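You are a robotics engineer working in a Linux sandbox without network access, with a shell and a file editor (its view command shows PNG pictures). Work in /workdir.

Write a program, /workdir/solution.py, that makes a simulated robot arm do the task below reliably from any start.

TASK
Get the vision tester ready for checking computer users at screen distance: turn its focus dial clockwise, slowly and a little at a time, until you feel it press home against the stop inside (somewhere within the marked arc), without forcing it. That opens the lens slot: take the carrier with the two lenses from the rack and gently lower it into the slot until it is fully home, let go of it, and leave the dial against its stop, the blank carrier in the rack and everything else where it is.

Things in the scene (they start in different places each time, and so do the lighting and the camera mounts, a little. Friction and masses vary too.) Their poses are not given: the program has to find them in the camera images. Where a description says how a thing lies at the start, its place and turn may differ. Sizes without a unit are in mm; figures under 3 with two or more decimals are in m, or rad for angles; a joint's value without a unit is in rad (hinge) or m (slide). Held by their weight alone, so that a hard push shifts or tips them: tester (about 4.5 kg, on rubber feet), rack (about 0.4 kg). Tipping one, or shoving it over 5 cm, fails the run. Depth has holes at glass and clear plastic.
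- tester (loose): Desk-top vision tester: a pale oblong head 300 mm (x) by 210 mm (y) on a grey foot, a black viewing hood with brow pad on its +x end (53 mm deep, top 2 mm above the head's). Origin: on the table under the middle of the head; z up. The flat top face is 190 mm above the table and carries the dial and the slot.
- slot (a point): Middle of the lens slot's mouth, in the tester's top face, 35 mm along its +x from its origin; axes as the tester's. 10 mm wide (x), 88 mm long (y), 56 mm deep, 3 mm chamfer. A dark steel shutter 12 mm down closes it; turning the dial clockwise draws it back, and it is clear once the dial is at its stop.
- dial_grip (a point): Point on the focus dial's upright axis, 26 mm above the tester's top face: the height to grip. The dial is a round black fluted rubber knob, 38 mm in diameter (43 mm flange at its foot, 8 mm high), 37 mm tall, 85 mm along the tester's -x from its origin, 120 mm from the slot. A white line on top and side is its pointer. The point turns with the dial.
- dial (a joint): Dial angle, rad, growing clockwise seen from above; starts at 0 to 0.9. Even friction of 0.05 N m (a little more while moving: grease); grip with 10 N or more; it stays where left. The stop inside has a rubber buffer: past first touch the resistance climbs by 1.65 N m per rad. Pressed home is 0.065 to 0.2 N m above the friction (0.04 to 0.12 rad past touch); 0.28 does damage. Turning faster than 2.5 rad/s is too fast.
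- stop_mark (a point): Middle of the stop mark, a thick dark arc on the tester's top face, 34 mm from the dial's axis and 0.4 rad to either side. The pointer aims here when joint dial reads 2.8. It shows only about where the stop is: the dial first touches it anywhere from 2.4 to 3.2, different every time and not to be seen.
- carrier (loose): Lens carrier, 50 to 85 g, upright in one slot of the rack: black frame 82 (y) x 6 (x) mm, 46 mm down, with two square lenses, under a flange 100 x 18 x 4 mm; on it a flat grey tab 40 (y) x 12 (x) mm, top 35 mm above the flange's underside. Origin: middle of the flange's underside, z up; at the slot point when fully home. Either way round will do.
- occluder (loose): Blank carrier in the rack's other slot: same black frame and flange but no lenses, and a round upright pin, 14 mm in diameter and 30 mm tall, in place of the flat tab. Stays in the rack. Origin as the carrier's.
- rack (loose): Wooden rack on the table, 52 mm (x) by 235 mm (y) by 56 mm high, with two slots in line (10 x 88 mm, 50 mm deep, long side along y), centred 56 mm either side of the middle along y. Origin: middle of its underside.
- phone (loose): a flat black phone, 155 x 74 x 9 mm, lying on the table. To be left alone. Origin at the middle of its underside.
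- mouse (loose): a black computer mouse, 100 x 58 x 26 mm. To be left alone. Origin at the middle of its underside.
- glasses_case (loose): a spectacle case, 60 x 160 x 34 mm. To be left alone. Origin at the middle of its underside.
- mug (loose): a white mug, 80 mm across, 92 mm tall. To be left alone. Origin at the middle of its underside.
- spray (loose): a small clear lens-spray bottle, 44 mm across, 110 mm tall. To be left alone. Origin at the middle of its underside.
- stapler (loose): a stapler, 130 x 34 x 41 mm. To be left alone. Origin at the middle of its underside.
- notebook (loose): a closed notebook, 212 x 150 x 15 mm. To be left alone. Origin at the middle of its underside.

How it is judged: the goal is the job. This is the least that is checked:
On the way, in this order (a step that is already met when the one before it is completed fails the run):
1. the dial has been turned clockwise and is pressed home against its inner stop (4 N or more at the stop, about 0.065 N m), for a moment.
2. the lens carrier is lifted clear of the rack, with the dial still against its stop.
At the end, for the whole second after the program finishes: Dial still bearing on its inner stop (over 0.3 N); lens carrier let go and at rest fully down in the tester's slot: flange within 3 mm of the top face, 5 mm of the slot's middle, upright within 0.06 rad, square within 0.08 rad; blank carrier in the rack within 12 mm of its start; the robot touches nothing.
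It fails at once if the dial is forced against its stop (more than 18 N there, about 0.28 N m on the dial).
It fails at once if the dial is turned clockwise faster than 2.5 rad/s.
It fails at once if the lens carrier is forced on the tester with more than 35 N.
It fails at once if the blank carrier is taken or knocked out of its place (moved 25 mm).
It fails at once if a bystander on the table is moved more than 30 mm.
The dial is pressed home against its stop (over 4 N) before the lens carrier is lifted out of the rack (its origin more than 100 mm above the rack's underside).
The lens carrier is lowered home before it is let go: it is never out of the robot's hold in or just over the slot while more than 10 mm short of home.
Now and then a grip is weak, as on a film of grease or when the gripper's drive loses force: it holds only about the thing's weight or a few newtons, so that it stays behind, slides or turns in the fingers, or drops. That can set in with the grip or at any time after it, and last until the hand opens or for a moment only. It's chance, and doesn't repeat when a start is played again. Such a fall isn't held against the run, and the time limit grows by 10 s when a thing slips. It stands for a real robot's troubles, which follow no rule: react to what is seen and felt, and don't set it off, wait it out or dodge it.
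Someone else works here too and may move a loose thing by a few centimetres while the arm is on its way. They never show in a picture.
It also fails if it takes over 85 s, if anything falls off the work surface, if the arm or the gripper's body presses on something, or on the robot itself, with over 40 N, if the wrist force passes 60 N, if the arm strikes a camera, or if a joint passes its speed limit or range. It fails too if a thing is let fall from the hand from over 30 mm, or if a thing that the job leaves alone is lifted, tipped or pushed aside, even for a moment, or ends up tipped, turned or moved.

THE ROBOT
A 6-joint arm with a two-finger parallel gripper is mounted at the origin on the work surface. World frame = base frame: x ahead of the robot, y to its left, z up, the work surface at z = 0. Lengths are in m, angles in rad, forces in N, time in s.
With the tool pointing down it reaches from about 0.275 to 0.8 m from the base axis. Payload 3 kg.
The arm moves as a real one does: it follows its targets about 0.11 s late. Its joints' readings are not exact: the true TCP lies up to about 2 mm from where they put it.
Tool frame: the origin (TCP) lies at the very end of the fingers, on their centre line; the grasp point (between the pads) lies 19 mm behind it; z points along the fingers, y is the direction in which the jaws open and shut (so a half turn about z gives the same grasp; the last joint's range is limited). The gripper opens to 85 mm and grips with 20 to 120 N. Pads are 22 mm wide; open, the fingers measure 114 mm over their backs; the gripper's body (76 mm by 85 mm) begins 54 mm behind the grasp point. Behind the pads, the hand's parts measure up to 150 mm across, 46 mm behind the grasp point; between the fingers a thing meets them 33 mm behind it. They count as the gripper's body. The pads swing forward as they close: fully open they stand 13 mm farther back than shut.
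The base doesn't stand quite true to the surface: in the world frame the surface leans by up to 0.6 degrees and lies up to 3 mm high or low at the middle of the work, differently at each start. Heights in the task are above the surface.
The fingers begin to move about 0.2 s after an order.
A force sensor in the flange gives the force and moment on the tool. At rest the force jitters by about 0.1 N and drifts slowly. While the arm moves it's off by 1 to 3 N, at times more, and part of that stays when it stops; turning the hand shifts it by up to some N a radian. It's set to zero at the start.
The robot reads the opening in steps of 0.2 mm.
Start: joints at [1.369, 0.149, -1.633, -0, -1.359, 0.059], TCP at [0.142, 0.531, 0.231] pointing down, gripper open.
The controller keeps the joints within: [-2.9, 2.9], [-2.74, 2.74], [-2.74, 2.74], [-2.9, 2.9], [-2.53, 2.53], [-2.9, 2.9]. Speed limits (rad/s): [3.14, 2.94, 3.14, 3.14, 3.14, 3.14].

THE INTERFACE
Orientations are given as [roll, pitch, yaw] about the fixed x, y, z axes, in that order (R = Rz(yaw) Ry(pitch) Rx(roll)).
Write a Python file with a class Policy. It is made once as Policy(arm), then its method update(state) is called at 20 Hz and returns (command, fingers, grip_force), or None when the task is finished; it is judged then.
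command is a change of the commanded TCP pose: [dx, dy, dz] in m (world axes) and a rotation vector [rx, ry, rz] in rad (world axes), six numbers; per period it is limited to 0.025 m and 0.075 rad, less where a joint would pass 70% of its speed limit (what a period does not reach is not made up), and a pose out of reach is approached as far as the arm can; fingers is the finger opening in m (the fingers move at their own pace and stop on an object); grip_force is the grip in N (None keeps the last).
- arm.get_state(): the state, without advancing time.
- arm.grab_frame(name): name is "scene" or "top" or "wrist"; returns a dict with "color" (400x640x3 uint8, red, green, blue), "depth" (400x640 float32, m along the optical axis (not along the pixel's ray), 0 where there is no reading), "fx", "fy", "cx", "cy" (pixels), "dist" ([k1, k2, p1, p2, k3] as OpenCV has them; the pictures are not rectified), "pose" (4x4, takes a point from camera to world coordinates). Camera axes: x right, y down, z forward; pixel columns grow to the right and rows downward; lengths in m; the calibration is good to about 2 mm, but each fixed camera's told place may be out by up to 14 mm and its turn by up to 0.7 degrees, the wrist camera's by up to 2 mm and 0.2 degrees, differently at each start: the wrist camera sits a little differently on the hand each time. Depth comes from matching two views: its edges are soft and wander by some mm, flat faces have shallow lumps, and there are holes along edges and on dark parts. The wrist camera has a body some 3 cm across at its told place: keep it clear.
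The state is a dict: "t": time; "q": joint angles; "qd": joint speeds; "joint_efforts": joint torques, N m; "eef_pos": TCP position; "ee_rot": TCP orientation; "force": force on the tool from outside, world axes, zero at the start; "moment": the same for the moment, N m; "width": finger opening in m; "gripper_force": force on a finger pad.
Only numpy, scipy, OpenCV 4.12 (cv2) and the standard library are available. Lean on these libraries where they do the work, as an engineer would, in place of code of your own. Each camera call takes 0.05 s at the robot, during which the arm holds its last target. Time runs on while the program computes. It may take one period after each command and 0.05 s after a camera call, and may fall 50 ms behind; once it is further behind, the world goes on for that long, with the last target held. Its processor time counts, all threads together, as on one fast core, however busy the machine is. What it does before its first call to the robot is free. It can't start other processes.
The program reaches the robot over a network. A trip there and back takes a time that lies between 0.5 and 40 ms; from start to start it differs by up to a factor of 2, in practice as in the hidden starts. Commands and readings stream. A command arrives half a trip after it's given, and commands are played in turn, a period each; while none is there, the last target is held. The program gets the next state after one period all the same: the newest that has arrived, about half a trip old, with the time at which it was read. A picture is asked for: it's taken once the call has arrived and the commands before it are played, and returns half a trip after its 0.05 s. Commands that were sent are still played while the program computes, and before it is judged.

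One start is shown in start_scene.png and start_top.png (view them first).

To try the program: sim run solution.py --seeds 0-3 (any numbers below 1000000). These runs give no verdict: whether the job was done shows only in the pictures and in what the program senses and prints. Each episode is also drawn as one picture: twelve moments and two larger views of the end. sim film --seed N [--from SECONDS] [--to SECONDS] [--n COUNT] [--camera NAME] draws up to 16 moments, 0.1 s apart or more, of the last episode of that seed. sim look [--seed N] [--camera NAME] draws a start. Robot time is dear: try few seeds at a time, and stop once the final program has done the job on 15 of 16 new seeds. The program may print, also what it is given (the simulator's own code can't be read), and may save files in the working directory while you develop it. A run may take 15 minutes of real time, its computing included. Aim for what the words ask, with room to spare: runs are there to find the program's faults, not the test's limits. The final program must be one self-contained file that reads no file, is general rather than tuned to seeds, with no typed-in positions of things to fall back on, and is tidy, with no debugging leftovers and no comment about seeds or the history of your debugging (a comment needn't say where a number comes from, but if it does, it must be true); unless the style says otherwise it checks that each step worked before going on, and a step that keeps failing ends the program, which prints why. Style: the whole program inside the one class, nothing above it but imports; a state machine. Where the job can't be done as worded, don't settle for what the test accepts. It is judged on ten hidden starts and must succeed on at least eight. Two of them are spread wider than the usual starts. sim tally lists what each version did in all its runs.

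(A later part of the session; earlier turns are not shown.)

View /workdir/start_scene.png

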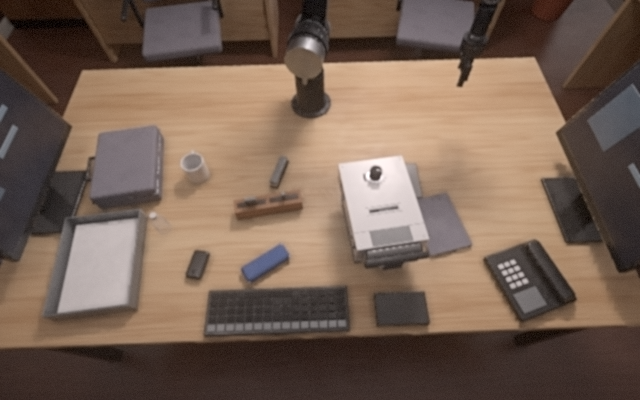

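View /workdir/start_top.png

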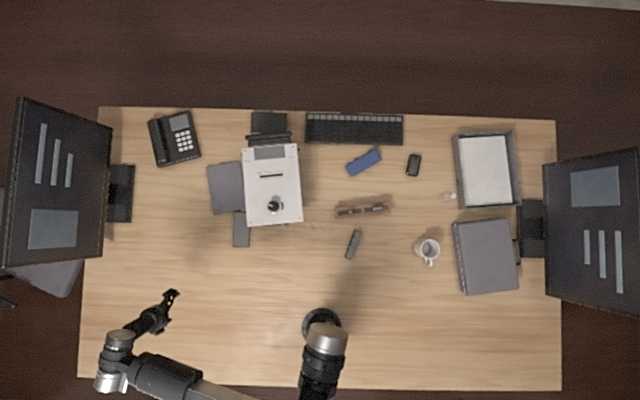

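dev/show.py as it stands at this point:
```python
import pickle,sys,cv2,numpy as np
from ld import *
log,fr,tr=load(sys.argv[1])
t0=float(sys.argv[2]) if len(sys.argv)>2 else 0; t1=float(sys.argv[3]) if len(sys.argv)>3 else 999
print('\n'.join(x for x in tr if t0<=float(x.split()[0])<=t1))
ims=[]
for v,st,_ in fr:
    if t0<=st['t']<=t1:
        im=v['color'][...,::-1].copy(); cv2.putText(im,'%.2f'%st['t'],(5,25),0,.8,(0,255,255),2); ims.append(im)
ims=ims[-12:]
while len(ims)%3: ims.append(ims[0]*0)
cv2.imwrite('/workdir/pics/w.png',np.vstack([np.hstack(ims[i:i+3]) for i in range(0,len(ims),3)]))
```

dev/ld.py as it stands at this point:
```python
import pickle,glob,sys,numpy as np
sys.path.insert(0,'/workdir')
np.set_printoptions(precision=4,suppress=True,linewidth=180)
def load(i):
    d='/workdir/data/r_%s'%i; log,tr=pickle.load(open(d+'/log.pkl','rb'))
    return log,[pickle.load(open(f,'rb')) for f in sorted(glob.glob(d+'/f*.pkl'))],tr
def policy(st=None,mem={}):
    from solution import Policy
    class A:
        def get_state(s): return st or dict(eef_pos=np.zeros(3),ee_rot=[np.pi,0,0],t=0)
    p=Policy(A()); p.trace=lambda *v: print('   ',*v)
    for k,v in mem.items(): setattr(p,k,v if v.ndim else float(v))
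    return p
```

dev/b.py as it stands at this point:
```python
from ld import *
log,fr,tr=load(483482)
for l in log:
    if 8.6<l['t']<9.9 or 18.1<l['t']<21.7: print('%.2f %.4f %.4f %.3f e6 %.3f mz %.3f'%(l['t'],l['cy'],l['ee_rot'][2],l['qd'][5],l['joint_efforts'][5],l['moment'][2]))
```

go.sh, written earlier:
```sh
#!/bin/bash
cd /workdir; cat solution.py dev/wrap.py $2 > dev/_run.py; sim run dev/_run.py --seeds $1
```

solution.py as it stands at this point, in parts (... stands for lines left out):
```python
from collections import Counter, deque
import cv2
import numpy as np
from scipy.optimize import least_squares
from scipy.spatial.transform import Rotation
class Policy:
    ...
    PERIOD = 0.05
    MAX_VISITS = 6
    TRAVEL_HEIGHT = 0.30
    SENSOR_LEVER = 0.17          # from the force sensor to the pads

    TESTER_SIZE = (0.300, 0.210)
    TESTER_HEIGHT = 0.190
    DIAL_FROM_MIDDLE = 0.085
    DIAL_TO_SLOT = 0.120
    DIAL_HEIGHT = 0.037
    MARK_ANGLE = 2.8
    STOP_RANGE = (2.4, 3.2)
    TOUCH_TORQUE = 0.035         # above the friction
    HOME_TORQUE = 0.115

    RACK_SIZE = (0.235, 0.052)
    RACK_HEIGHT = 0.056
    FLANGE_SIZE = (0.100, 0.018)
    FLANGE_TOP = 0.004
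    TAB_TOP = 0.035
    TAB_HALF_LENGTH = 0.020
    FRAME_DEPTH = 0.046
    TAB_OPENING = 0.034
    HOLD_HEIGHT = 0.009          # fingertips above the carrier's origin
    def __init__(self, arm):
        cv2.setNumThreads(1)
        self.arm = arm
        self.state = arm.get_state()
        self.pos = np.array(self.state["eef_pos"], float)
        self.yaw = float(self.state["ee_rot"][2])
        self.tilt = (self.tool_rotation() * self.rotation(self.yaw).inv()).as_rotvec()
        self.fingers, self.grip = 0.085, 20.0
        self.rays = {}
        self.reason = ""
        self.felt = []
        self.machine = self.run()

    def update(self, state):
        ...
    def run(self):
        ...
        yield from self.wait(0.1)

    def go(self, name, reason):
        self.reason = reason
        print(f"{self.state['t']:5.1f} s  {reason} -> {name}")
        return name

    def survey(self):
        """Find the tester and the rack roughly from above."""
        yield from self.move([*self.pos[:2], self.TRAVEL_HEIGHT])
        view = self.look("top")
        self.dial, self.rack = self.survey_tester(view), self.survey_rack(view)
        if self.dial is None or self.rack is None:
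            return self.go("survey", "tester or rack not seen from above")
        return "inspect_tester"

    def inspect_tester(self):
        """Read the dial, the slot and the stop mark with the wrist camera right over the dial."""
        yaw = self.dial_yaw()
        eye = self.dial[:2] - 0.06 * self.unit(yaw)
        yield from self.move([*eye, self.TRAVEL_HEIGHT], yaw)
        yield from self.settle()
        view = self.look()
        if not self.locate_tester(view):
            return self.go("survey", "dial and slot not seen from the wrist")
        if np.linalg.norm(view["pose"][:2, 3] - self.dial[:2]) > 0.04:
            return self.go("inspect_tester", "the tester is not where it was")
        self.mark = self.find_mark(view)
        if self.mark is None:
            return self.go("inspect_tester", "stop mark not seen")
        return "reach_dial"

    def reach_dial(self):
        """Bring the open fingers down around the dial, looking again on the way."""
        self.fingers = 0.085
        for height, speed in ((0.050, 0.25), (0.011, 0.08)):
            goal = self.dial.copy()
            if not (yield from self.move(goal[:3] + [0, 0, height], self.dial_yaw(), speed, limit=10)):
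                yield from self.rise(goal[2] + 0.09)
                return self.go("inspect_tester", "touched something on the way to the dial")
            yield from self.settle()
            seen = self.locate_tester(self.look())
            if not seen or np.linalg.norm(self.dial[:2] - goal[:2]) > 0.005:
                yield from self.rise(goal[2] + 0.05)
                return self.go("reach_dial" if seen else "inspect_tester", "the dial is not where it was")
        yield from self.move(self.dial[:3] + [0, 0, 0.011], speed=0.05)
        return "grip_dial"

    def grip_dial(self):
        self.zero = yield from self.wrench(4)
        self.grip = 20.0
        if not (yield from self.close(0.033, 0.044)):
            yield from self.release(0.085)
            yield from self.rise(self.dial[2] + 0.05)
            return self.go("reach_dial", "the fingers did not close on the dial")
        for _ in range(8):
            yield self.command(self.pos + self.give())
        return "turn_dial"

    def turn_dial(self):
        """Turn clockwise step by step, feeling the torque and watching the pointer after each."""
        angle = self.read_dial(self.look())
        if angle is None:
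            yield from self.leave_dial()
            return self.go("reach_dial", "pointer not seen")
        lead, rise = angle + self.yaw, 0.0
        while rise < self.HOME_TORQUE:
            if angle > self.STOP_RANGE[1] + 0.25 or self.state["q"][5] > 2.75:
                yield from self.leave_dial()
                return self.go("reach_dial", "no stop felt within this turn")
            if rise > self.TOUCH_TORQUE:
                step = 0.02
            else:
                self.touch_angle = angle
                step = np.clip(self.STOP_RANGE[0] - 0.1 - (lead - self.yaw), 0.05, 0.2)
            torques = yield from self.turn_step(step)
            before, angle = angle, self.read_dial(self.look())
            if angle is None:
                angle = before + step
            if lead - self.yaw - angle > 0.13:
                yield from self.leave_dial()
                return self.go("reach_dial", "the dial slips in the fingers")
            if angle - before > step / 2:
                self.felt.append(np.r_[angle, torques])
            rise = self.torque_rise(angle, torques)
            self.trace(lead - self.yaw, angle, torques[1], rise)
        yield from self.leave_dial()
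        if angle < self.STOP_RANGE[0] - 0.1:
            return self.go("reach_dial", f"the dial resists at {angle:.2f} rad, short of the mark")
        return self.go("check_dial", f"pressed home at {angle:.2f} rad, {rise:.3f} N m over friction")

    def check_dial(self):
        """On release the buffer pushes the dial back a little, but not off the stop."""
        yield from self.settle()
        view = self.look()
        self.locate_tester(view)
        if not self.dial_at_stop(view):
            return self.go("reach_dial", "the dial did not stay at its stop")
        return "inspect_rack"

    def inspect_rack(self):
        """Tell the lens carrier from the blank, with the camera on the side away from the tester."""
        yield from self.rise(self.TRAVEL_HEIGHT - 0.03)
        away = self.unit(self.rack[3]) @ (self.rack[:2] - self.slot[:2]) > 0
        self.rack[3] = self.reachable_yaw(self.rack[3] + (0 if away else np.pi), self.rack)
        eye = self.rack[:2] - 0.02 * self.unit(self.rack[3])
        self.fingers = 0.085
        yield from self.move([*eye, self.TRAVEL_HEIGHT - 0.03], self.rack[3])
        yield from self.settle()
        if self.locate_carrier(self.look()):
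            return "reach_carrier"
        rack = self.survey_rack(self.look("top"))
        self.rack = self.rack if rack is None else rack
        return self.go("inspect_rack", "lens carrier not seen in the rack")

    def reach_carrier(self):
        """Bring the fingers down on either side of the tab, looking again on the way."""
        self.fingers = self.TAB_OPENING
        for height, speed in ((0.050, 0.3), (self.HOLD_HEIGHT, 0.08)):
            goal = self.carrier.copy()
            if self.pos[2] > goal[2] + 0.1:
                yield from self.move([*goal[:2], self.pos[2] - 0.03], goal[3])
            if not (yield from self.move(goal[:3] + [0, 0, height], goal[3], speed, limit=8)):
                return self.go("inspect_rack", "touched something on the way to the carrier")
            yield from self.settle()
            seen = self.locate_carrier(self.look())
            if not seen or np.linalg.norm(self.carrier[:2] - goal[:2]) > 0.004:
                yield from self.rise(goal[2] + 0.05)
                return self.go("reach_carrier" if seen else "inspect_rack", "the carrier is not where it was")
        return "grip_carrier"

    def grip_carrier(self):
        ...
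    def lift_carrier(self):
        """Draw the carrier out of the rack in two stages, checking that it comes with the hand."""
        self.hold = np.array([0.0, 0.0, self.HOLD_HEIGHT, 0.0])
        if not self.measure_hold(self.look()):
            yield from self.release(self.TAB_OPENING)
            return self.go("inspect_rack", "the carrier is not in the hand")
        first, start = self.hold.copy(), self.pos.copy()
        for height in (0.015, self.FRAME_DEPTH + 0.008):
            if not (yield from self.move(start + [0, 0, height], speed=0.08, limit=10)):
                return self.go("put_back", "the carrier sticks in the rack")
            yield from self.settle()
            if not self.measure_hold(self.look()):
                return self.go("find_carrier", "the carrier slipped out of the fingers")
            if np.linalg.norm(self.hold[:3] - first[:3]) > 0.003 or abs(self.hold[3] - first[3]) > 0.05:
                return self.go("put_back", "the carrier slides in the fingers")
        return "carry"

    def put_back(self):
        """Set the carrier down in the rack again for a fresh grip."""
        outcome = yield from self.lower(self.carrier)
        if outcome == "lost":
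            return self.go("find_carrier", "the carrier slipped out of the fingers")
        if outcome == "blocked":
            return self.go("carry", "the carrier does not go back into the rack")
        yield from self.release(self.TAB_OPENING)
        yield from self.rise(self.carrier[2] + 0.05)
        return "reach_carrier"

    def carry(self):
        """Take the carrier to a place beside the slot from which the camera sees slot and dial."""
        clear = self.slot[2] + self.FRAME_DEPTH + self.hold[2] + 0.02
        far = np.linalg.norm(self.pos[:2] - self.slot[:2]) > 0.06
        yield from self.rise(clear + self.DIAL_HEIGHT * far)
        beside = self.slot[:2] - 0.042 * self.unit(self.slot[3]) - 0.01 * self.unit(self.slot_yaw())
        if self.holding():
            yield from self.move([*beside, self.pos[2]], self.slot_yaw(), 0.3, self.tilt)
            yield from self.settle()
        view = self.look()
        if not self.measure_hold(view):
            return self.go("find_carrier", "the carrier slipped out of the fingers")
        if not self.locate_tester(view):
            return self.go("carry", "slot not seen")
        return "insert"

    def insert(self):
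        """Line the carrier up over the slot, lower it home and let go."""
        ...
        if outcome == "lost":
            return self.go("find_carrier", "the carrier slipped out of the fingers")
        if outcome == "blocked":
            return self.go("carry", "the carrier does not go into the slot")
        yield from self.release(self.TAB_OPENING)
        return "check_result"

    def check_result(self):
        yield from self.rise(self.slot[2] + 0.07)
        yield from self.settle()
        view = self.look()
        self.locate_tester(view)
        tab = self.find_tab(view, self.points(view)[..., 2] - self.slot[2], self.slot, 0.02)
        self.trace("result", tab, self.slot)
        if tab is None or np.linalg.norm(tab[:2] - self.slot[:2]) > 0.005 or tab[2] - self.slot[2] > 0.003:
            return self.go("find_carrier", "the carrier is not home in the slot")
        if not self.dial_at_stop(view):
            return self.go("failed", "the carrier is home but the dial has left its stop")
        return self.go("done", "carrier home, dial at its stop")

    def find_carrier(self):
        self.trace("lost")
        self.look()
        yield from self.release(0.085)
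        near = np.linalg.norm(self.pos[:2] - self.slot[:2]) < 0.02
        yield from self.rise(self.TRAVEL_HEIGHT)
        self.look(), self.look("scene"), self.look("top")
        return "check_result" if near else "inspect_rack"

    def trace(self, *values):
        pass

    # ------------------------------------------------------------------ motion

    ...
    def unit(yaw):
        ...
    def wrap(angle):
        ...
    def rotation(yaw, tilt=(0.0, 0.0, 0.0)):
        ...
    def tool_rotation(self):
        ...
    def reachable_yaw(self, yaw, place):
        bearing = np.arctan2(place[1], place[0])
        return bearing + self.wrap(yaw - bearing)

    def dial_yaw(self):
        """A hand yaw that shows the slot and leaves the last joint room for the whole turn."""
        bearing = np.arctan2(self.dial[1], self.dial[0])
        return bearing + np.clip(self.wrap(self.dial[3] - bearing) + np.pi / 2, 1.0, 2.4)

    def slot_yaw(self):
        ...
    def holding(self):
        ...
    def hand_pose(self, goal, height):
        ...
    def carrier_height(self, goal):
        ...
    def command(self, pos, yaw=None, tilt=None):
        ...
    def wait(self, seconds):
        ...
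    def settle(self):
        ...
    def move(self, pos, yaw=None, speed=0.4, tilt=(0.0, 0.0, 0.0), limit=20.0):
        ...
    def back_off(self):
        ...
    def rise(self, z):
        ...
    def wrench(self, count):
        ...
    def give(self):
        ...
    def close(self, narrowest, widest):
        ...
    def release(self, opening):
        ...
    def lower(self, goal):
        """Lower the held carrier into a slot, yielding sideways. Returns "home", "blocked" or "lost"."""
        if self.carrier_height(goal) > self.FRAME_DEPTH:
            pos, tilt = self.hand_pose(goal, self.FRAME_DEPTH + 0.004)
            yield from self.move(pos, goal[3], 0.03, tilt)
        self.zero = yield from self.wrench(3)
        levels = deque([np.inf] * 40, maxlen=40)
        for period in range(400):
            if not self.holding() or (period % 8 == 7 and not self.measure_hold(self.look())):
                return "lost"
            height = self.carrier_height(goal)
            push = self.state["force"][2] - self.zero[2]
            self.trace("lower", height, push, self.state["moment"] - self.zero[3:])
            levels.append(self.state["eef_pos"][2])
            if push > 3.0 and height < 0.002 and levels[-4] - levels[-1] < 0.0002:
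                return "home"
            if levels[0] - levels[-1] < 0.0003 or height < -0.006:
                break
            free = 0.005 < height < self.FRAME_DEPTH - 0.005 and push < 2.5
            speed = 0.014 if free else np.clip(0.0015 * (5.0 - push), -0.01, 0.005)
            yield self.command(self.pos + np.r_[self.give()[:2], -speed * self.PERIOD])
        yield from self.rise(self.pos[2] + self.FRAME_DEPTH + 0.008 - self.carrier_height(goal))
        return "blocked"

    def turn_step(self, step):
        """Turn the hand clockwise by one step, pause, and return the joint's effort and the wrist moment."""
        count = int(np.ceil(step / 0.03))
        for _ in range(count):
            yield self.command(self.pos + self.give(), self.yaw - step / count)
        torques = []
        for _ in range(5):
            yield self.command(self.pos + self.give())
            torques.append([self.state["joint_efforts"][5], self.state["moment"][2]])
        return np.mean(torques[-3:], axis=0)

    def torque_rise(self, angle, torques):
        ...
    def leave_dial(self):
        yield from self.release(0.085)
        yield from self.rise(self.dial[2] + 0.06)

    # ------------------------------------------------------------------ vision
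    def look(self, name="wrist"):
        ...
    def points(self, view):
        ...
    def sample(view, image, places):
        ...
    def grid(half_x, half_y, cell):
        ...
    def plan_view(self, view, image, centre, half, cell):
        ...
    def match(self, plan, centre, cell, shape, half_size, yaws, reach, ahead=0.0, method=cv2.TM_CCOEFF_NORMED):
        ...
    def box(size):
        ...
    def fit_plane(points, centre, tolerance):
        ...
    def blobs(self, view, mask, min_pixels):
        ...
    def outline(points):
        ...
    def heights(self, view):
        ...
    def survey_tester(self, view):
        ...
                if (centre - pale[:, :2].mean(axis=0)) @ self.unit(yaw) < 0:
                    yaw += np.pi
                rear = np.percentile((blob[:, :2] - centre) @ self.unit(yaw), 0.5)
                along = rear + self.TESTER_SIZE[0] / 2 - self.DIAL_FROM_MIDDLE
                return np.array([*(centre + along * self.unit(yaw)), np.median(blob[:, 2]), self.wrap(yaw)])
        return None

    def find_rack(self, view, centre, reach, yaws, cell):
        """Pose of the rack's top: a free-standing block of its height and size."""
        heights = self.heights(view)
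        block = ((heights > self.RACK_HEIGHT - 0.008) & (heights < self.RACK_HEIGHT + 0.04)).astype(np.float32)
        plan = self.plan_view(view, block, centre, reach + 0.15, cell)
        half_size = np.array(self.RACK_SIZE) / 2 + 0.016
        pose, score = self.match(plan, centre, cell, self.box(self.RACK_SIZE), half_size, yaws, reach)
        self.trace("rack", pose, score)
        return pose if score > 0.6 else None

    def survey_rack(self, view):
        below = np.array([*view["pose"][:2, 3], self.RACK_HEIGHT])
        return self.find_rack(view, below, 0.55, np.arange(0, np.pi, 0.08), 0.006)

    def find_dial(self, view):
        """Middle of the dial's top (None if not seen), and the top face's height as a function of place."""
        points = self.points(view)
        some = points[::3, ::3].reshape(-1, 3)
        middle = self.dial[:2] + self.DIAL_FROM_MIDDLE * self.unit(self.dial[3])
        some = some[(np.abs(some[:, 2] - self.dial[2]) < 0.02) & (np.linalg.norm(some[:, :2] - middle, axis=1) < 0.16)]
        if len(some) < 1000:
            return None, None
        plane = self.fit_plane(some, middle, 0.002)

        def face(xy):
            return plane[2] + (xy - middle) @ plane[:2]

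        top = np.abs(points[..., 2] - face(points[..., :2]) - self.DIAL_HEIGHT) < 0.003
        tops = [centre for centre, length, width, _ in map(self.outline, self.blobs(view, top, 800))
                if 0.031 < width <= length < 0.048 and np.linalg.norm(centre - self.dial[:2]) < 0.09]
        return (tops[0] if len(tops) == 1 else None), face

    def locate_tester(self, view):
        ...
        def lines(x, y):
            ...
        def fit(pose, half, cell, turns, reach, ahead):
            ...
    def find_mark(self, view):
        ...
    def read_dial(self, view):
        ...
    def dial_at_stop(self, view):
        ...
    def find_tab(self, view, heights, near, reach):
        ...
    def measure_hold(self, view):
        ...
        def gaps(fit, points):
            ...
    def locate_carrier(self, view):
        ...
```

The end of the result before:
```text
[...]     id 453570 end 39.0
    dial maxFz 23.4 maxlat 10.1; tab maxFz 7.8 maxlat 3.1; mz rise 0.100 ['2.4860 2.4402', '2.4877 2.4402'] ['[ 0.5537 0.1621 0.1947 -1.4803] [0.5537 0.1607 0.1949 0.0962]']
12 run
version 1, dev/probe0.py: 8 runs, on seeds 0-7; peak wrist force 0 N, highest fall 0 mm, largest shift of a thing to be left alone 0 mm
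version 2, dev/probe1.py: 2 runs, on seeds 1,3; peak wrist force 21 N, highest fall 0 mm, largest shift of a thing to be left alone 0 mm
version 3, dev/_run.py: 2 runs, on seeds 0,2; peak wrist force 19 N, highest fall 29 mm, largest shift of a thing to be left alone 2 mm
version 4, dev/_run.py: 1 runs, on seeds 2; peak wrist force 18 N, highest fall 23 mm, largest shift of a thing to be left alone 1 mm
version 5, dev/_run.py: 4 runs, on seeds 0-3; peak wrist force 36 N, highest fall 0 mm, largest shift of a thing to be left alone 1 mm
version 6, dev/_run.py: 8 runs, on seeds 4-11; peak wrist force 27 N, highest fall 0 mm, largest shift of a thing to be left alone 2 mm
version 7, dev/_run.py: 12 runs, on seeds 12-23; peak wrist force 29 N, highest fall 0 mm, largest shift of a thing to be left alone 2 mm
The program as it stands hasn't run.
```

```bash
cd /workdir; python3 dev/show.py 467218 23 36| grep -v -E "tester" | awk '!/lower/ || NR%4==0' | cut -c1-110; echo; python3 dev/show.py 461241 21.5 31| grep -v -E "tester" | awk '!/lower/ || NR%4==0'| cut -c1-110; cat > dev/b.py <<'E'
from ld import *
for i,a,b in((467218,25.6,27.6),(461241,23.8,25.6)):
  log,fr,tr=load(i)
  for l in log[::2]:
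    if a<l['t']<b: print('%.2f'%l['t'],l['eef_pos'],l['force'].round(1),l['width'].__round__(4),round(l['gripper_force'],1))
E
python3 dev/b.py
```

View /workdir/pics/film_37_17.png

```text
24.38 carrier [ 0.5143 -0.2229  0.0608 -1.8135] 0.9053 | e6 -0.800
25.45 carrier [ 0.5145 -0.223   0.0607 -1.8232] 0.8920 | e6 0.769
26.02 hold [ 0.0011 -0.0001  0.0092 -0.0102] 0.8155 [93 28 53] | e6 0.772
26.76 hold [ 0.0009 -0.0004  0.0231 -0.0114] 0.8326 [102  30  63] | e6 0.768
27.13 lower 0.0012 -0.2334 [-0.0056 -0.0212  0.0081] | e6 0.782
27.33 hold [ 0.001  -0.0001  0.0241 -0.0123] 0.8089 [95 29 66] | e6 0.772
27.56 lower 0.0002 0.4114 [-0.0106 -0.0674 -0.0001] | e6 0.781
27.76 lower 0.0002 0.0166 [ 0.0061  0.0184 -0.0006] | e6 0.783
27.81 hold [ 0.0005  0.0003  0.024  -0.0145] 0.8304 [102  30  63] | e6 0.772
27.99 lower -0.0005 0.3318 [0.0135 0.048  0.0162] | e6 0.775
28.19 lower -0.0025 0.2402 [ 0.0168  0.0484 -0.0029] | e6 0.781
28.29 hold [ 0.0005  0.0005  0.0206 -0.011 ] 0.8308 [89 27 58] | e6 0.791
28.42 lower -0.0004 -0.2007 [ 0.0108  0.0384 -0.0065] | e6 0.798
28.62 lower -0.0020 0.1985 [-0.0552 -0.0972 -0.0138] | e6 0.792
28.77 hold [ 0.0006 -0.0001  0.0175 -0.0137] 0.8246 [93 28 62] | e6 0.807
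28.77 lower 0.0002 0.2829 [-0.0532 -0.0713 -0.0275] | e6 0.807
29.04 lower -0.0009 0.2461 [-0.0329 -0.0528 -0.0021] | e6 0.809
29.24 hold [ 0.0008 -0.0003  0.0153 -0.0108] 0.8271 [91 27 64] | e6 0.817
29.47 lower -0.0006 0.7202 [-0.0071 -0.0392 -0.0003] | e6 0.838
29.67 lower -0.0016 0.9936 [ 0.0026 -0.0108  0.0131] | e6 0.842
29.72 hold [ 0.0007 -0.0003  0.0133 -0.0096] 0.8430 [100  32  64] | e6 0.843
29.90 lower -0.0005 0.5393 [ 0.0153 -0.0408  0.0294] | e6 0.855
30.10 lower -0.0013 0.7213 [ 0.0047 -0.0265  0.011 ] | e6 0.866
30.20 hold [ 0.0007 -0.0002  0.0113 -0.0122] 0.8421 [102  30  66] | e6 0.869
30.32 lower -0.0004 0.5753 [-0.0105 -0.0597  0.0106] | e6 0.876
30.52 lower -0.0010 1.1579 [-0.0078  0.0061 -0.0045] | e6 0.885
30.68 hold [ 0.0007 -0.0002  0.0093 -0.0138] 0.8390 [93 30 55] | e6 0.918
30.68 lower 0.0001 0.9292 [-0.0045 -0.0318  0.0091] | e6 0.918
30.95 lower -0.0008 -0.0142 [ 0.0031 -0.0241  0.0178] | e6 0.942
31.15 hold [ 0.0008 -0.0002  0.0073 -0.0083] 0.8544 [91 30 60] | e6 0.936
31.38 lower -0.0007 0.3402 [ 0.0043 -0.0291  0.0294] | e6 0.957
31.58 lower -0.0016 0.8307 [ 0.0058 -0.0047  0.0094] | e6 0.963
31.63 hold [ 0.0016 -0.0001  0.0054 -0.0106] 0.8479 [100  31  59] | e6 0.986
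31.81 lower -0.0006 0.1898 [ 0.0034 -0.0476  0.0292] | e6 0.714
32.01 lower -0.0014 0.3728 [ 0.0049 -0.0393  0.0231] | e6 0.551
32.11 hold [ 0.0015 -0.0002  0.0033 -0.0091] 0.8080 [95 32 61] | e6 0.467
32.23 lower -0.0004 0.5069 [ 0.0058 -0.0333  0.0091] | e6 0.368
32.43 lower -0.0010 5.8232 [0.1042 0.1834 0.0263] | e6 0.205
33.63 carrier [ 0.5144 -0.223   0.0608 -1.8151] 0.9004 | e6 0.769
34.77 carrier [ 0.5146 -0.2235  0.0607 -1.8214] 0.8893 | e6 -0.777
35.35 hold [ 0.0014 -0.      0.0096 -0.0152] 0.8267 [91 29 52] | e6 -0.769

22.51 carrier [ 0.4347 -0.2884  0.0634 -1.6039] 0.9046 | e6 -0.931
23.58 carrier [ 0.435  -0.2887  0.0634 -1.6105] 0.8948 | e6 0.777
24.16 hold [ 0.0006 -0.      0.0094  0.0036] 0.8309 [89 29 59] | e6 0.784
24.88 hold [ 0.0013 -0.0001  0.0136  0.0131] 0.8288 [97 32 60] | e6 0.786
25.26 lower 0.0106 0.5131 [ 0.0197 -0.0077 -0.0173] | e6 0.762
25.46 hold [ 0.0013 -0.0003  0.0136  0.0117] 0.8676 [99 32 66] | e6 0.760
25.68 lower 0.0096 0.7140 [-0.0247  0.2251  0.0753] | e6 0.786
25.88 lower 0.0056 1.6179 [-0.0387  0.1291  0.0471] | e6 0.780
25.93 hold [0.0012 0.0001 0.0141 0.0042] 0.8500 [97 33 64] | e6 0.817
26.11 lower 0.0006 1.1593 [-0.0261 -0.1253  0.0391] | e6 0.800
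26.31 lower -0.0001 7.2378 [-0.0387  0.1058  0.071 ] | e6 0.824
26.41 hold [0.0012 0.     0.0136 0.0042] 0.8161 [93 32 62] | e6 0.813
27.49 carrier [ 0.4351 -0.29    0.0634 -1.6156] 0.9036 | e6 0.777
28.62 carrier [ 0.4353 -0.2901  0.0634 -1.6201] 0.8997 | e6 0.767
29.20 hold [0.0001 0.0001 0.0095 0.0032] 0.8333 [89 30 59] | e6 0.770
29.98 hold [-0.      0.0002  0.0094 -0.0011] 0.8522 [92 30 59] | e6 0.724
25.62 [ 0.5144 -0.2224  0.0662] [ 1.  -2.7  0.7] 0.034 0.0
25.73 [ 0.5144 -0.2224  0.0662] [ 0.8 -2.8  0.7] 0.034 0.0
25.82 [ 0.5144 -0.2224  0.0662] [ 1.  -2.8  0.3] 0.0244 0.0
25.93 [ 0.5146 -0.2224  0.0663] [ 3.2 -4.3  1.6] 0.0113 32.0
26.02 [ 0.5145 -0.2224  0.0662] [ 1.  -2.4  6.6] 0.0113 32.9
26.21 [ 0.5145 -0.2224  0.0662] [ 1.  -2.8 -0.1] 0.0119 5.9
26.31 [ 0.5145 -0.2224  0.0662] [ 1.3 -3.4  0.2] 0.0119 1.5
26.41 [ 0.5117 -0.2214  0.0689] [ 2.1 -2.6  0.9] 0.0123 0.7
26.51 [ 0.5109 -0.2211  0.0746] [ 0.9 -3.2  0.3] 0.0125 0.6
26.61 [ 0.5127 -0.2218  0.0786] [ 1.1 -2.6  1.1] 0.0119 1.1
26.71 [ 0.5135 -0.222   0.0798] [ 0.9 -3.2  0.5] 0.0119 1.4
26.88 [ 0.5139 -0.2222  0.0805] [ 1.7 -3.   0.6] 0.0119 1.4
26.98 [ 0.5142 -0.2223  0.0808] [ 1.3 -3.2  0.4] 0.0119 1.4
27.08 [ 0.5143 -0.2224  0.081 ] [ 0.7 -2.8  0.5] 0.0119 1.4
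27.18 [ 0.5143 -0.2224  0.081 ] [ 0.8 -3.   0.8] 0.0119 1.4
27.28 [ 0.5143 -0.2224  0.081 ] [ 1.  -2.8  0.3] 0.0119 1.4
27.46 [ 0.5143 -0.2224  0.081 ] [ 1.  -3.1  0.5] 0.0119 1.4
27.56 [ 0.5143 -0.2225  0.081 ] [ 1.2 -2.9  0.9] 0.0119 1.4
23.81 [ 0.4348 -0.288   0.0688] [ 2.8 -7.2  0.3] 0.034 0.0
23.91 [ 0.4348 -0.288   0.0688] [ 2.7 -7.2 -0. ] 0.0316 0.0
24.01 [ 0.4348 -0.288   0.0688] [ 2.7 -7.3  0.3] 0.0169 0.0
24.11 [ 0.4349 -0.288   0.0689] [ 2.4 -6.6  7.4] 0.0113 33.8
24.28 [ 0.4349 -0.288   0.0689] [ 2.7 -6.9  7.8] 0.0113 33.8
24.38 [ 0.4349 -0.288   0.0689] [ 3.1 -7.5  4. ] 0.0113 33.2
24.48 [ 0.434  -0.2875  0.0695] [ 3.4 -7.  -0.9] 0.0119 5.8
24.58 [ 0.4313 -0.2859  0.0742] [ 6.1 -6.7 -2.4] 0.0112 33.6
24.68 [ 0.4324 -0.2866  0.0796] [ 2.7 -6.7 -0.2] 0.0112 36.2
24.78 [ 0.4338 -0.2874  0.082 ] [ 2.7 -6.8  0.1] 0.0112 36.2
24.88 [ 0.4339 -0.2875  0.0826] [ 1.4 -6.5 -0.4] 0.0112 36.2
25.06 [ 0.4344 -0.2877  0.0833] [ 1.1 -6.8 -1.1] 0.0112 36.2
25.16 [ 0.4346 -0.2879  0.0836] [ 1.9 -6.8 -1.1] 0.0112 36.2
25.26 [ 0.4347 -0.2879  0.0836] [ 1.7 -6.5 -0.6] 0.0112 36.2
25.36 [ 0.4347 -0.2879  0.0836] [ 1.9 -6.4 -0.8] 0.0112 36.2
25.46 [ 0.4347 -0.2879  0.0836] [ 1.3 -6.5 -0.7] 0.0112 36.2
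```

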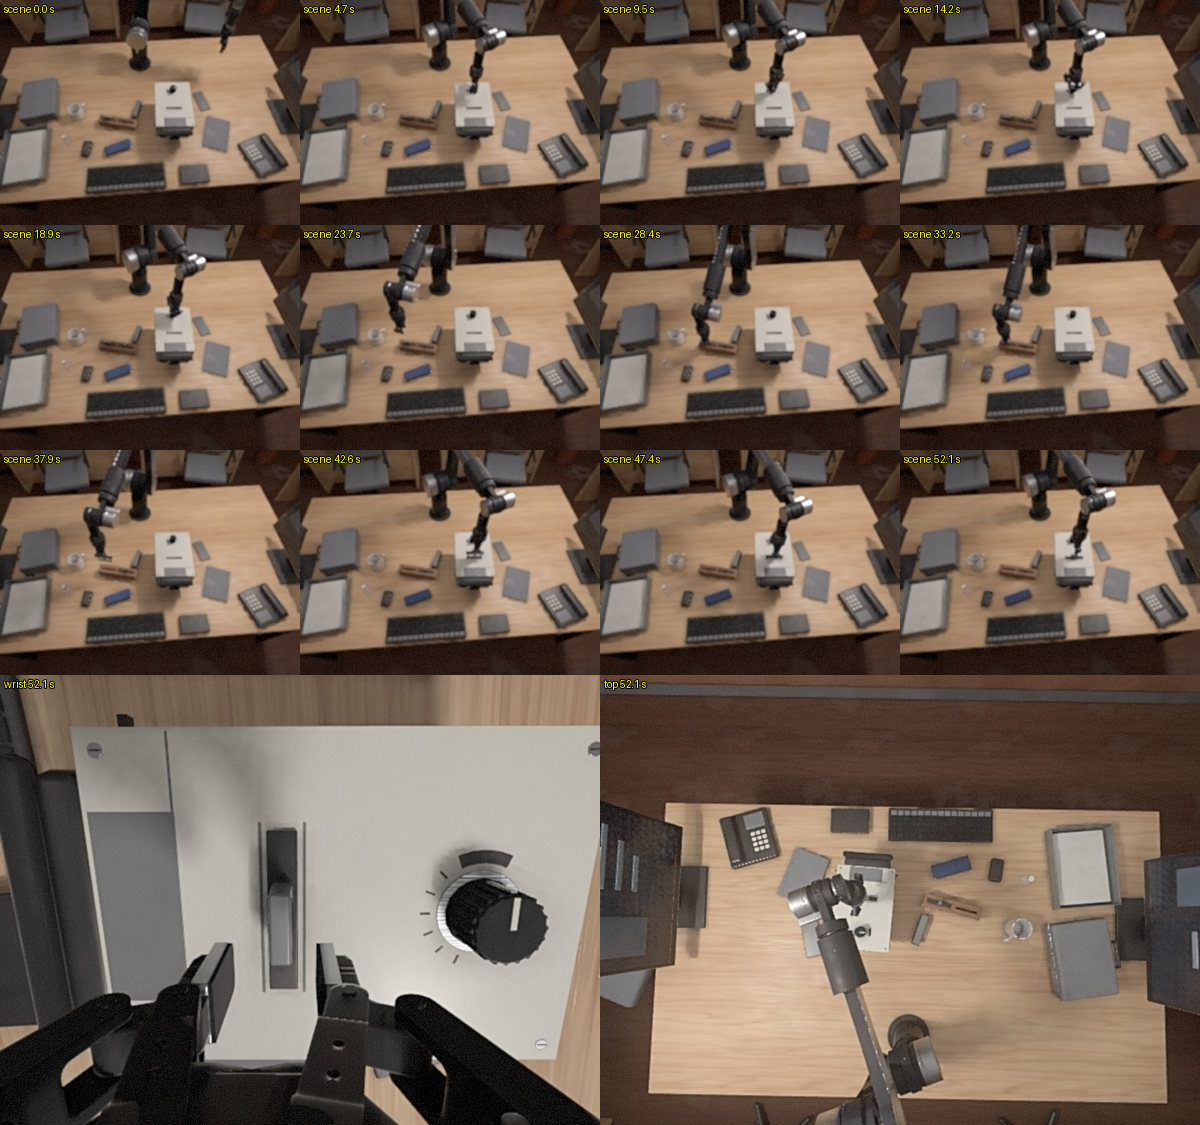

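```bash
cd /workdir; python3 - <<'E'
s=open('solution.py').read()
def sub(a,b):
    global s
    assert s.count(a)==1,(a,s.count(a)); s=s.replace(a,b)
def rep(a,b,new):
    global s
    i=s.index(a); j=s.index(b,i); s=s[:i]+new+s[j:]
rep("        self.rays = {}","        self.machine =",'''        self.park = np.r_[self.pos[:2], self.TRAVEL_HEIGHT, self.yaw]
        self.rays = {}
        self.dial = self.slot = self.rack = self.carrier = None
        self.mark = None             # direction of the stop mark in the tester's frame
        self.felt = []               # (dial angle, joint effort, wrist moment) after each step
        self.touch_angle = None      # dial angle at which the stop was first felt
        self.hold = None             # the carrier's origin and pitch in the tool frame
        self.zero = None             # wrist force and moment just before a contact
        self.dial_home = False
        self.dropped = False
        self.reason = ""
''')
rep("    def survey(self)","    def inspect_tester",'''    def survey(self):
        """Find the tester and the rack roughly from above, with the arm out of the way."""
        yield from self.rise(self.TRAVEL_HEIGHT)
        yield from self.move(self.park[:3], self.park[3])
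        view = self.look("top")
        self.rack = self.survey_rack(view)
        if not self.dial_home:
            self.dial = self.survey_tester(view)
        if self.dial is None or self.rack is None:
            return self.go("survey", "tester or rack not seen from above")
        return "inspect_rack" if self.dial_home else "inspect_tester"

''')
sub('''        yaw = self.dial_yaw()
        eye =''','''        yield from self.rise(self.dial[2] + 0.06)
        yaw = self.dial_yaw()
        eye =''')
rep("        for height, speed in ((0.050, 0.25)","    def grip_dial",'''        for height, speed in ((0.050, 0.25), (self.DIAL_GRIP_HEIGHT, 0.08)):
            if not (yield from self.move(self.dial[:3] + [0, 0, height], self.dial_yaw(), speed, limit=15)):
                return self.go("inspect_tester", "touched something on the way to the dial")
            yield from self.settle()
            top, _ = self.find_dial(self.look())
            if top is None or np.linalg.norm(top - self.dial[:2]) > 0.004:
                if top is not None:
                    self.dial[:2] = top
                return self.go("inspect_tester", "the dial is not where it was")
        return "grip_dial"

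''')
sub('''            yield from self.release(0.085)
            yield from self.rise(self.dial[2] + 0.05)
''','''            yield from self.leave_dial()
''')
sub("    MARK_ANGLE =","    DIAL_GRIP_HEIGHT = 0.011     # fingertips above the top face\n    MARK_ANGLE =")
sub('''        return "inspect_rack"

    def inspect_rack''','''        self.dial_home = True
        return "inspect_rack"

    def inspect_rack''')
rep('''        rack = self.survey_rack(self.look("top"))''',"    def reach_carrier",'''        if self.dropped:
            return self.go("failed", "the carrier fell and is not standing in the rack; it cannot be picked up lying")
        return self.go("survey", "lens carrier not seen in the rack")

''')
sub('''        for height in (0.015, self.FRAME_DEPTH + 0.008):
            if not (yield from self.move(start + [0, 0, height], speed=0.08, limit=10)):
''','''        for height, speed in ((0.012, 0.015), (self.FRAME_DEPTH + 0.008, 0.08)):
            if not (yield from self.move(start + [0, 0, height], speed=speed, limit=15)):
''')
sub('''            if np.linalg.norm(self.hold[:3] - first[:3]) > 0.003 or abs(self.hold[3] - first[3]) > 0.05:
                return self.go("put_back", "the carrier slides in the fingers")
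''','''            if np.linalg.norm(self.hold[:3] - first[:3]) > 0.003 or abs(self.hold[3] - first[3]) > 0.05:
                return self.go("put_back", "the carrier slides in the fingers")
            if self.state["gripper_force"] < self.grip / 4:
                return self.go("put_back", "the grip has gone weak")
''')
sub('''        outcome = yield from self.lower(self.carrier)
''','''        outcome = "home"
        if self.carrier_height(self.carrier) > 0.003:
            outcome = yield from self.lower(self.carrier)
''')
sub('''            if not self.holding() or (period % 8 == 7 and not self.measure_hold(self.look())):
                return "lost"
''','''            hung = self.hold[2]
            if not self.holding() or (period % 8 == 7 and not self.measure_hold(self.look())):
                return "lost"
''')
sub('''            if push > 3.0 and height < 0.002 and levels[-4] - levels[-1] < 0.0002:
''','''            stopped = push > 3.0 and levels[-4] - levels[-1] < 0.0002
            pushed_up = hung - self.hold[2] > 0.001
            if height < 0.002 and (stopped or pushed_up):
''')
sub('''        if not self.locate_tester(view):
            return self.go("carry", "slot not seen")
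''','''        if not self.locate_tester(view):
            top, _ = self.find_dial(view)
            if top is not None:
                self.slot[:2] += top - self.dial[:2]
                self.dial[:2] = top
            return self.go("carry", "slot not seen")
''')
rep("    def check_result","    def trace",'''    def check_result(self):
        self.fingers = self.TAB_OPENING
        yield from self.rise(self.slot[2] + 0.07)
        yield from self.move(self.slot[:3] + [0, 0, 0.07], self.slot_yaw())
        yield from self.settle()
        view = self.look()
        self.locate_tester(view)
        tab = self.find_tab(view, self.points(view)[..., 2] - self.slot[2], self.slot, 0.005)
        self.trace("result", tab, self.slot)
        if tab is None or tab[2] - self.slot[2] > 0.003:
            return self.go("check_result", "the carrier is not seen home in the slot")
        if not self.dial_at_stop(view):
            return self.go("check_result", "the dial is not seen at its stop")
        return self.go("done", "carrier home, dial at its stop")

    def find_carrier(self):
        """After a drop, look for the carrier in whichever slot it may have fallen into."""
        self.dropped = True
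        yield from self.release(self.TAB_OPENING)
        return "check_result" if np.linalg.norm(self.pos[:2] - self.slot[:2]) < 0.06 else "inspect_rack"

''')
sub('''        bearing = np.arctan2(place[1], place[0])
        return bearing + self.wrap(yaw - bearing)
''','''        """The yaw, or the same grasp half a turn round if the last joint cannot reach it at that place."""
        bearing = np.arctan2(place[1], place[0])
        turn = self.wrap(yaw - bearing)
        return bearing + (turn if abs(turn) < 2.6 else self.wrap(turn + np.pi))
''')
sub("np.pi / 2, 1.0, 2.4)","np.pi / 2, 0.85, 2.4)")
sub("        for _ in range(5):\n            yield self.command(self.pos + self.give())\n            torques","        for _ in range(6):\n            yield self.command(self.pos + self.give())\n            torques")
rep("    def find_rack","    def find_dial",'''    def survey_rack(self, view):
        """Rough pose of the rack's top: a free-standing block of its height and size. Yaw is lengthwise."""
        heights = self.heights(view)
        block = np.float32((heights > self.RACK_HEIGHT - 0.008) & (heights < self.RACK_HEIGHT + 0.04))
        below, reach, cell = np.r_[view["pose"][:2, 3], self.RACK_HEIGHT], 0.55, 0.006
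        plan = self.plan_view(view, block, below, reach + 0.15, cell)
        half_size = np.array(self.RACK_SIZE) / 2 + 0.016
        pose, score = self.match(plan, below, cell, self.box(self.RACK_SIZE), half_size,
                                 np.arange(0, np.pi, 0.08), reach)
        self.trace("rack", pose, score)
        return pose if score > 0.6 else None

''')
sub('''        self.fingers = 0.085
        yield from self.move([*eye, self.TRAVEL_HEIGHT - 0.03]''','''        yield from self.move([*eye, self.TRAVEL_HEIGHT - 0.03]''')
open('solution.py','w').write(s)
E
cat > dev/fault.py <<'E'

_W = Policy
class Policy(_W):
    """fault injection, chosen by the top camera's place"""
    def _mode(s): return {'460264':'tilt','443837':'dialslip','448671':'drop_rack','449631':'drop_slot'}.get(s._id)
    def grip_carrier(s):
        if s._mode()=='tilt':
            piv=s.pos+[0,0,.012]; t=.2*s.rotation(s.yaw).apply([0,1,0]); s._t=t
            yield from s.move(s.pos+[0,0,.006],tilt=t); yield from s.settle()
            yield from s.close(.009,.016); s.hold=np.array([0,0,.009,0]); s.measure_hold(s.look()); print('hold',s.hold)
            yield from s.move(s.pos+[0,0,.06],speed=.03,tilt=t)
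            return 'carry'
        return (yield from super().grip_carrier())
    def update(s,state):
        r=super().update(state)
        if r is None: return r
        c,w,f=r; m=s._mode(); once=s.__dict__.setdefault('_once',{})
        if m=='dialslip' and s.felt and w==0 and not s.dial_home:
            if s.felt[-1][0]>1.2 and once.setdefault('a',state['t'])>state['t']-1.5: w=.045
            if s.felt[-1][0]>2.7 and s.felt[-1][1]>.89 and once.setdefault('b',state['t'])>state['t']-3.5: w=.042
        if m=='drop_rack' and s.hold is not None and w==0 and s.pos[2]-s.carrier[2]>.03 and once.setdefault('a',state['t'])>state['t']-.5: w=.02
        if m=='drop_slot' and s.hold is not None and w==0 and np.linalg.norm(s.pos[:2]-s.slot[:2])<.01 and s.pos[2]-s.slot[2]<.03 and once.setdefault('a',state['t'])>state['t']-.5: w=.02
        return c,w,f
E
dev/go.sh 0-3 dev/fault.py | grep -v drawn
```

```text
seed 0: ran (49.74 s, 0.38 s of it while the program computed)
  peaks (forces smoothed over 0.04 s; joint_speed as a share of its limit): {'wrist_N': 21.15, 'joint_speed': 0.31}
  printed:
     23.3 s  pressed home at 3.27 rad, 0.122 N m over friction -> check_dial
    hold [-0.0023  0.0005  0.0158 -0.2098]
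     48.2 s  carrier home, dial at its stop -> done
    id 460264 end 48.4
    dial maxFz 21.6 maxlat 12.1; tab maxFz 7.8 maxlat 3.9; mz rise 0.112 ['3.2069 3.1487', '3.1957 3.1487'] ['[ 0.5968 0.1804 0.1947 -1.823 ] [ 0.5964 0.1796 0.1949 -0.2448]']
seed 1: ran (61.47 s, 0.53 s of it while the program computed)
  peaks (forces smoothed over 0.04 s; joint_speed as a share of its limit): {'wrist_N': 18.91, 'joint_speed': 0.43}
  printed:
     12.1 s  the dial slips in the fingers -> reach_dial
     28.6 s  the dial slips in the fingers -> reach_dial
     35.6 s  pressed home at 2.89 rad, 0.135 N m over friction -> check_dial
     59.8 s  carrier home, dial at its stop -> done
    id 443837 end 60.1
    dial maxFz 19.1 maxlat 15.1; tab maxFz 7.2 maxlat 2.6; mz rise 0.064 ['2.8132 2.8170', '2.8123 2.8170'] ['[ 0.5969 0.1401 0.1902 -1.3579] [0.596 0.1395 0.1904 0.2223]']
seed 2: ran (56.23 s, 0.53 s of it while the program computed)
  peaks (forces smoothed over 0.04 s; joint_speed as a share of its limit): {'wrist_N': 19.6, 'joint_speed': 0.28}
  printed:
     22.8 s  pressed home at 3.12 rad, 0.116 N m over friction -> check_dial
     31.8 s  the carrier slipped out of the fingers -> find_carrier
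     54.6 s  carrier home, dial at its stop -> done
    id 448671 end 54.9
    dial maxFz 17.1 maxlat 12.6; tab maxFz 6.2 maxlat 3.1; mz rise 0.116 ['3.0568 2.9945', '3.0593 2.9945'] ['[ 0.6036 0.1774 0.1911 -1.7828] [ 0.6039 0.1762 0.1914 -0.2071]']
seed 3: ran (44.67 s, 0.69 s of it while the program computed)
  peaks (forces smoothed over 0.04 s; joint_speed as a share of its limit): {'wrist_N': 21.91, 'joint_speed': 0.36}; upsets: ['tester was moved 25 mm at 4.1 s']
  printed:
      4.6 s  the dial is not where it was -> inspect_tester
     23.7 s  pressed home at 2.86 rad, 0.121 N m over friction -> check_dial
     43.1 s  carrier home, dial at its stop -> done
    id 449631 end 43.4
    dial maxFz 23.1 maxlat 11.0; tab maxFz 5.1 maxlat 2.1; mz rise 0.103 ['2.8214 2.7714', '2.8184 2.7714'] ['[ 0.5709 0.1121 0.1894 -1.5318] [0.5712 0.1115 0.1897 0.0365]']
4 run
```

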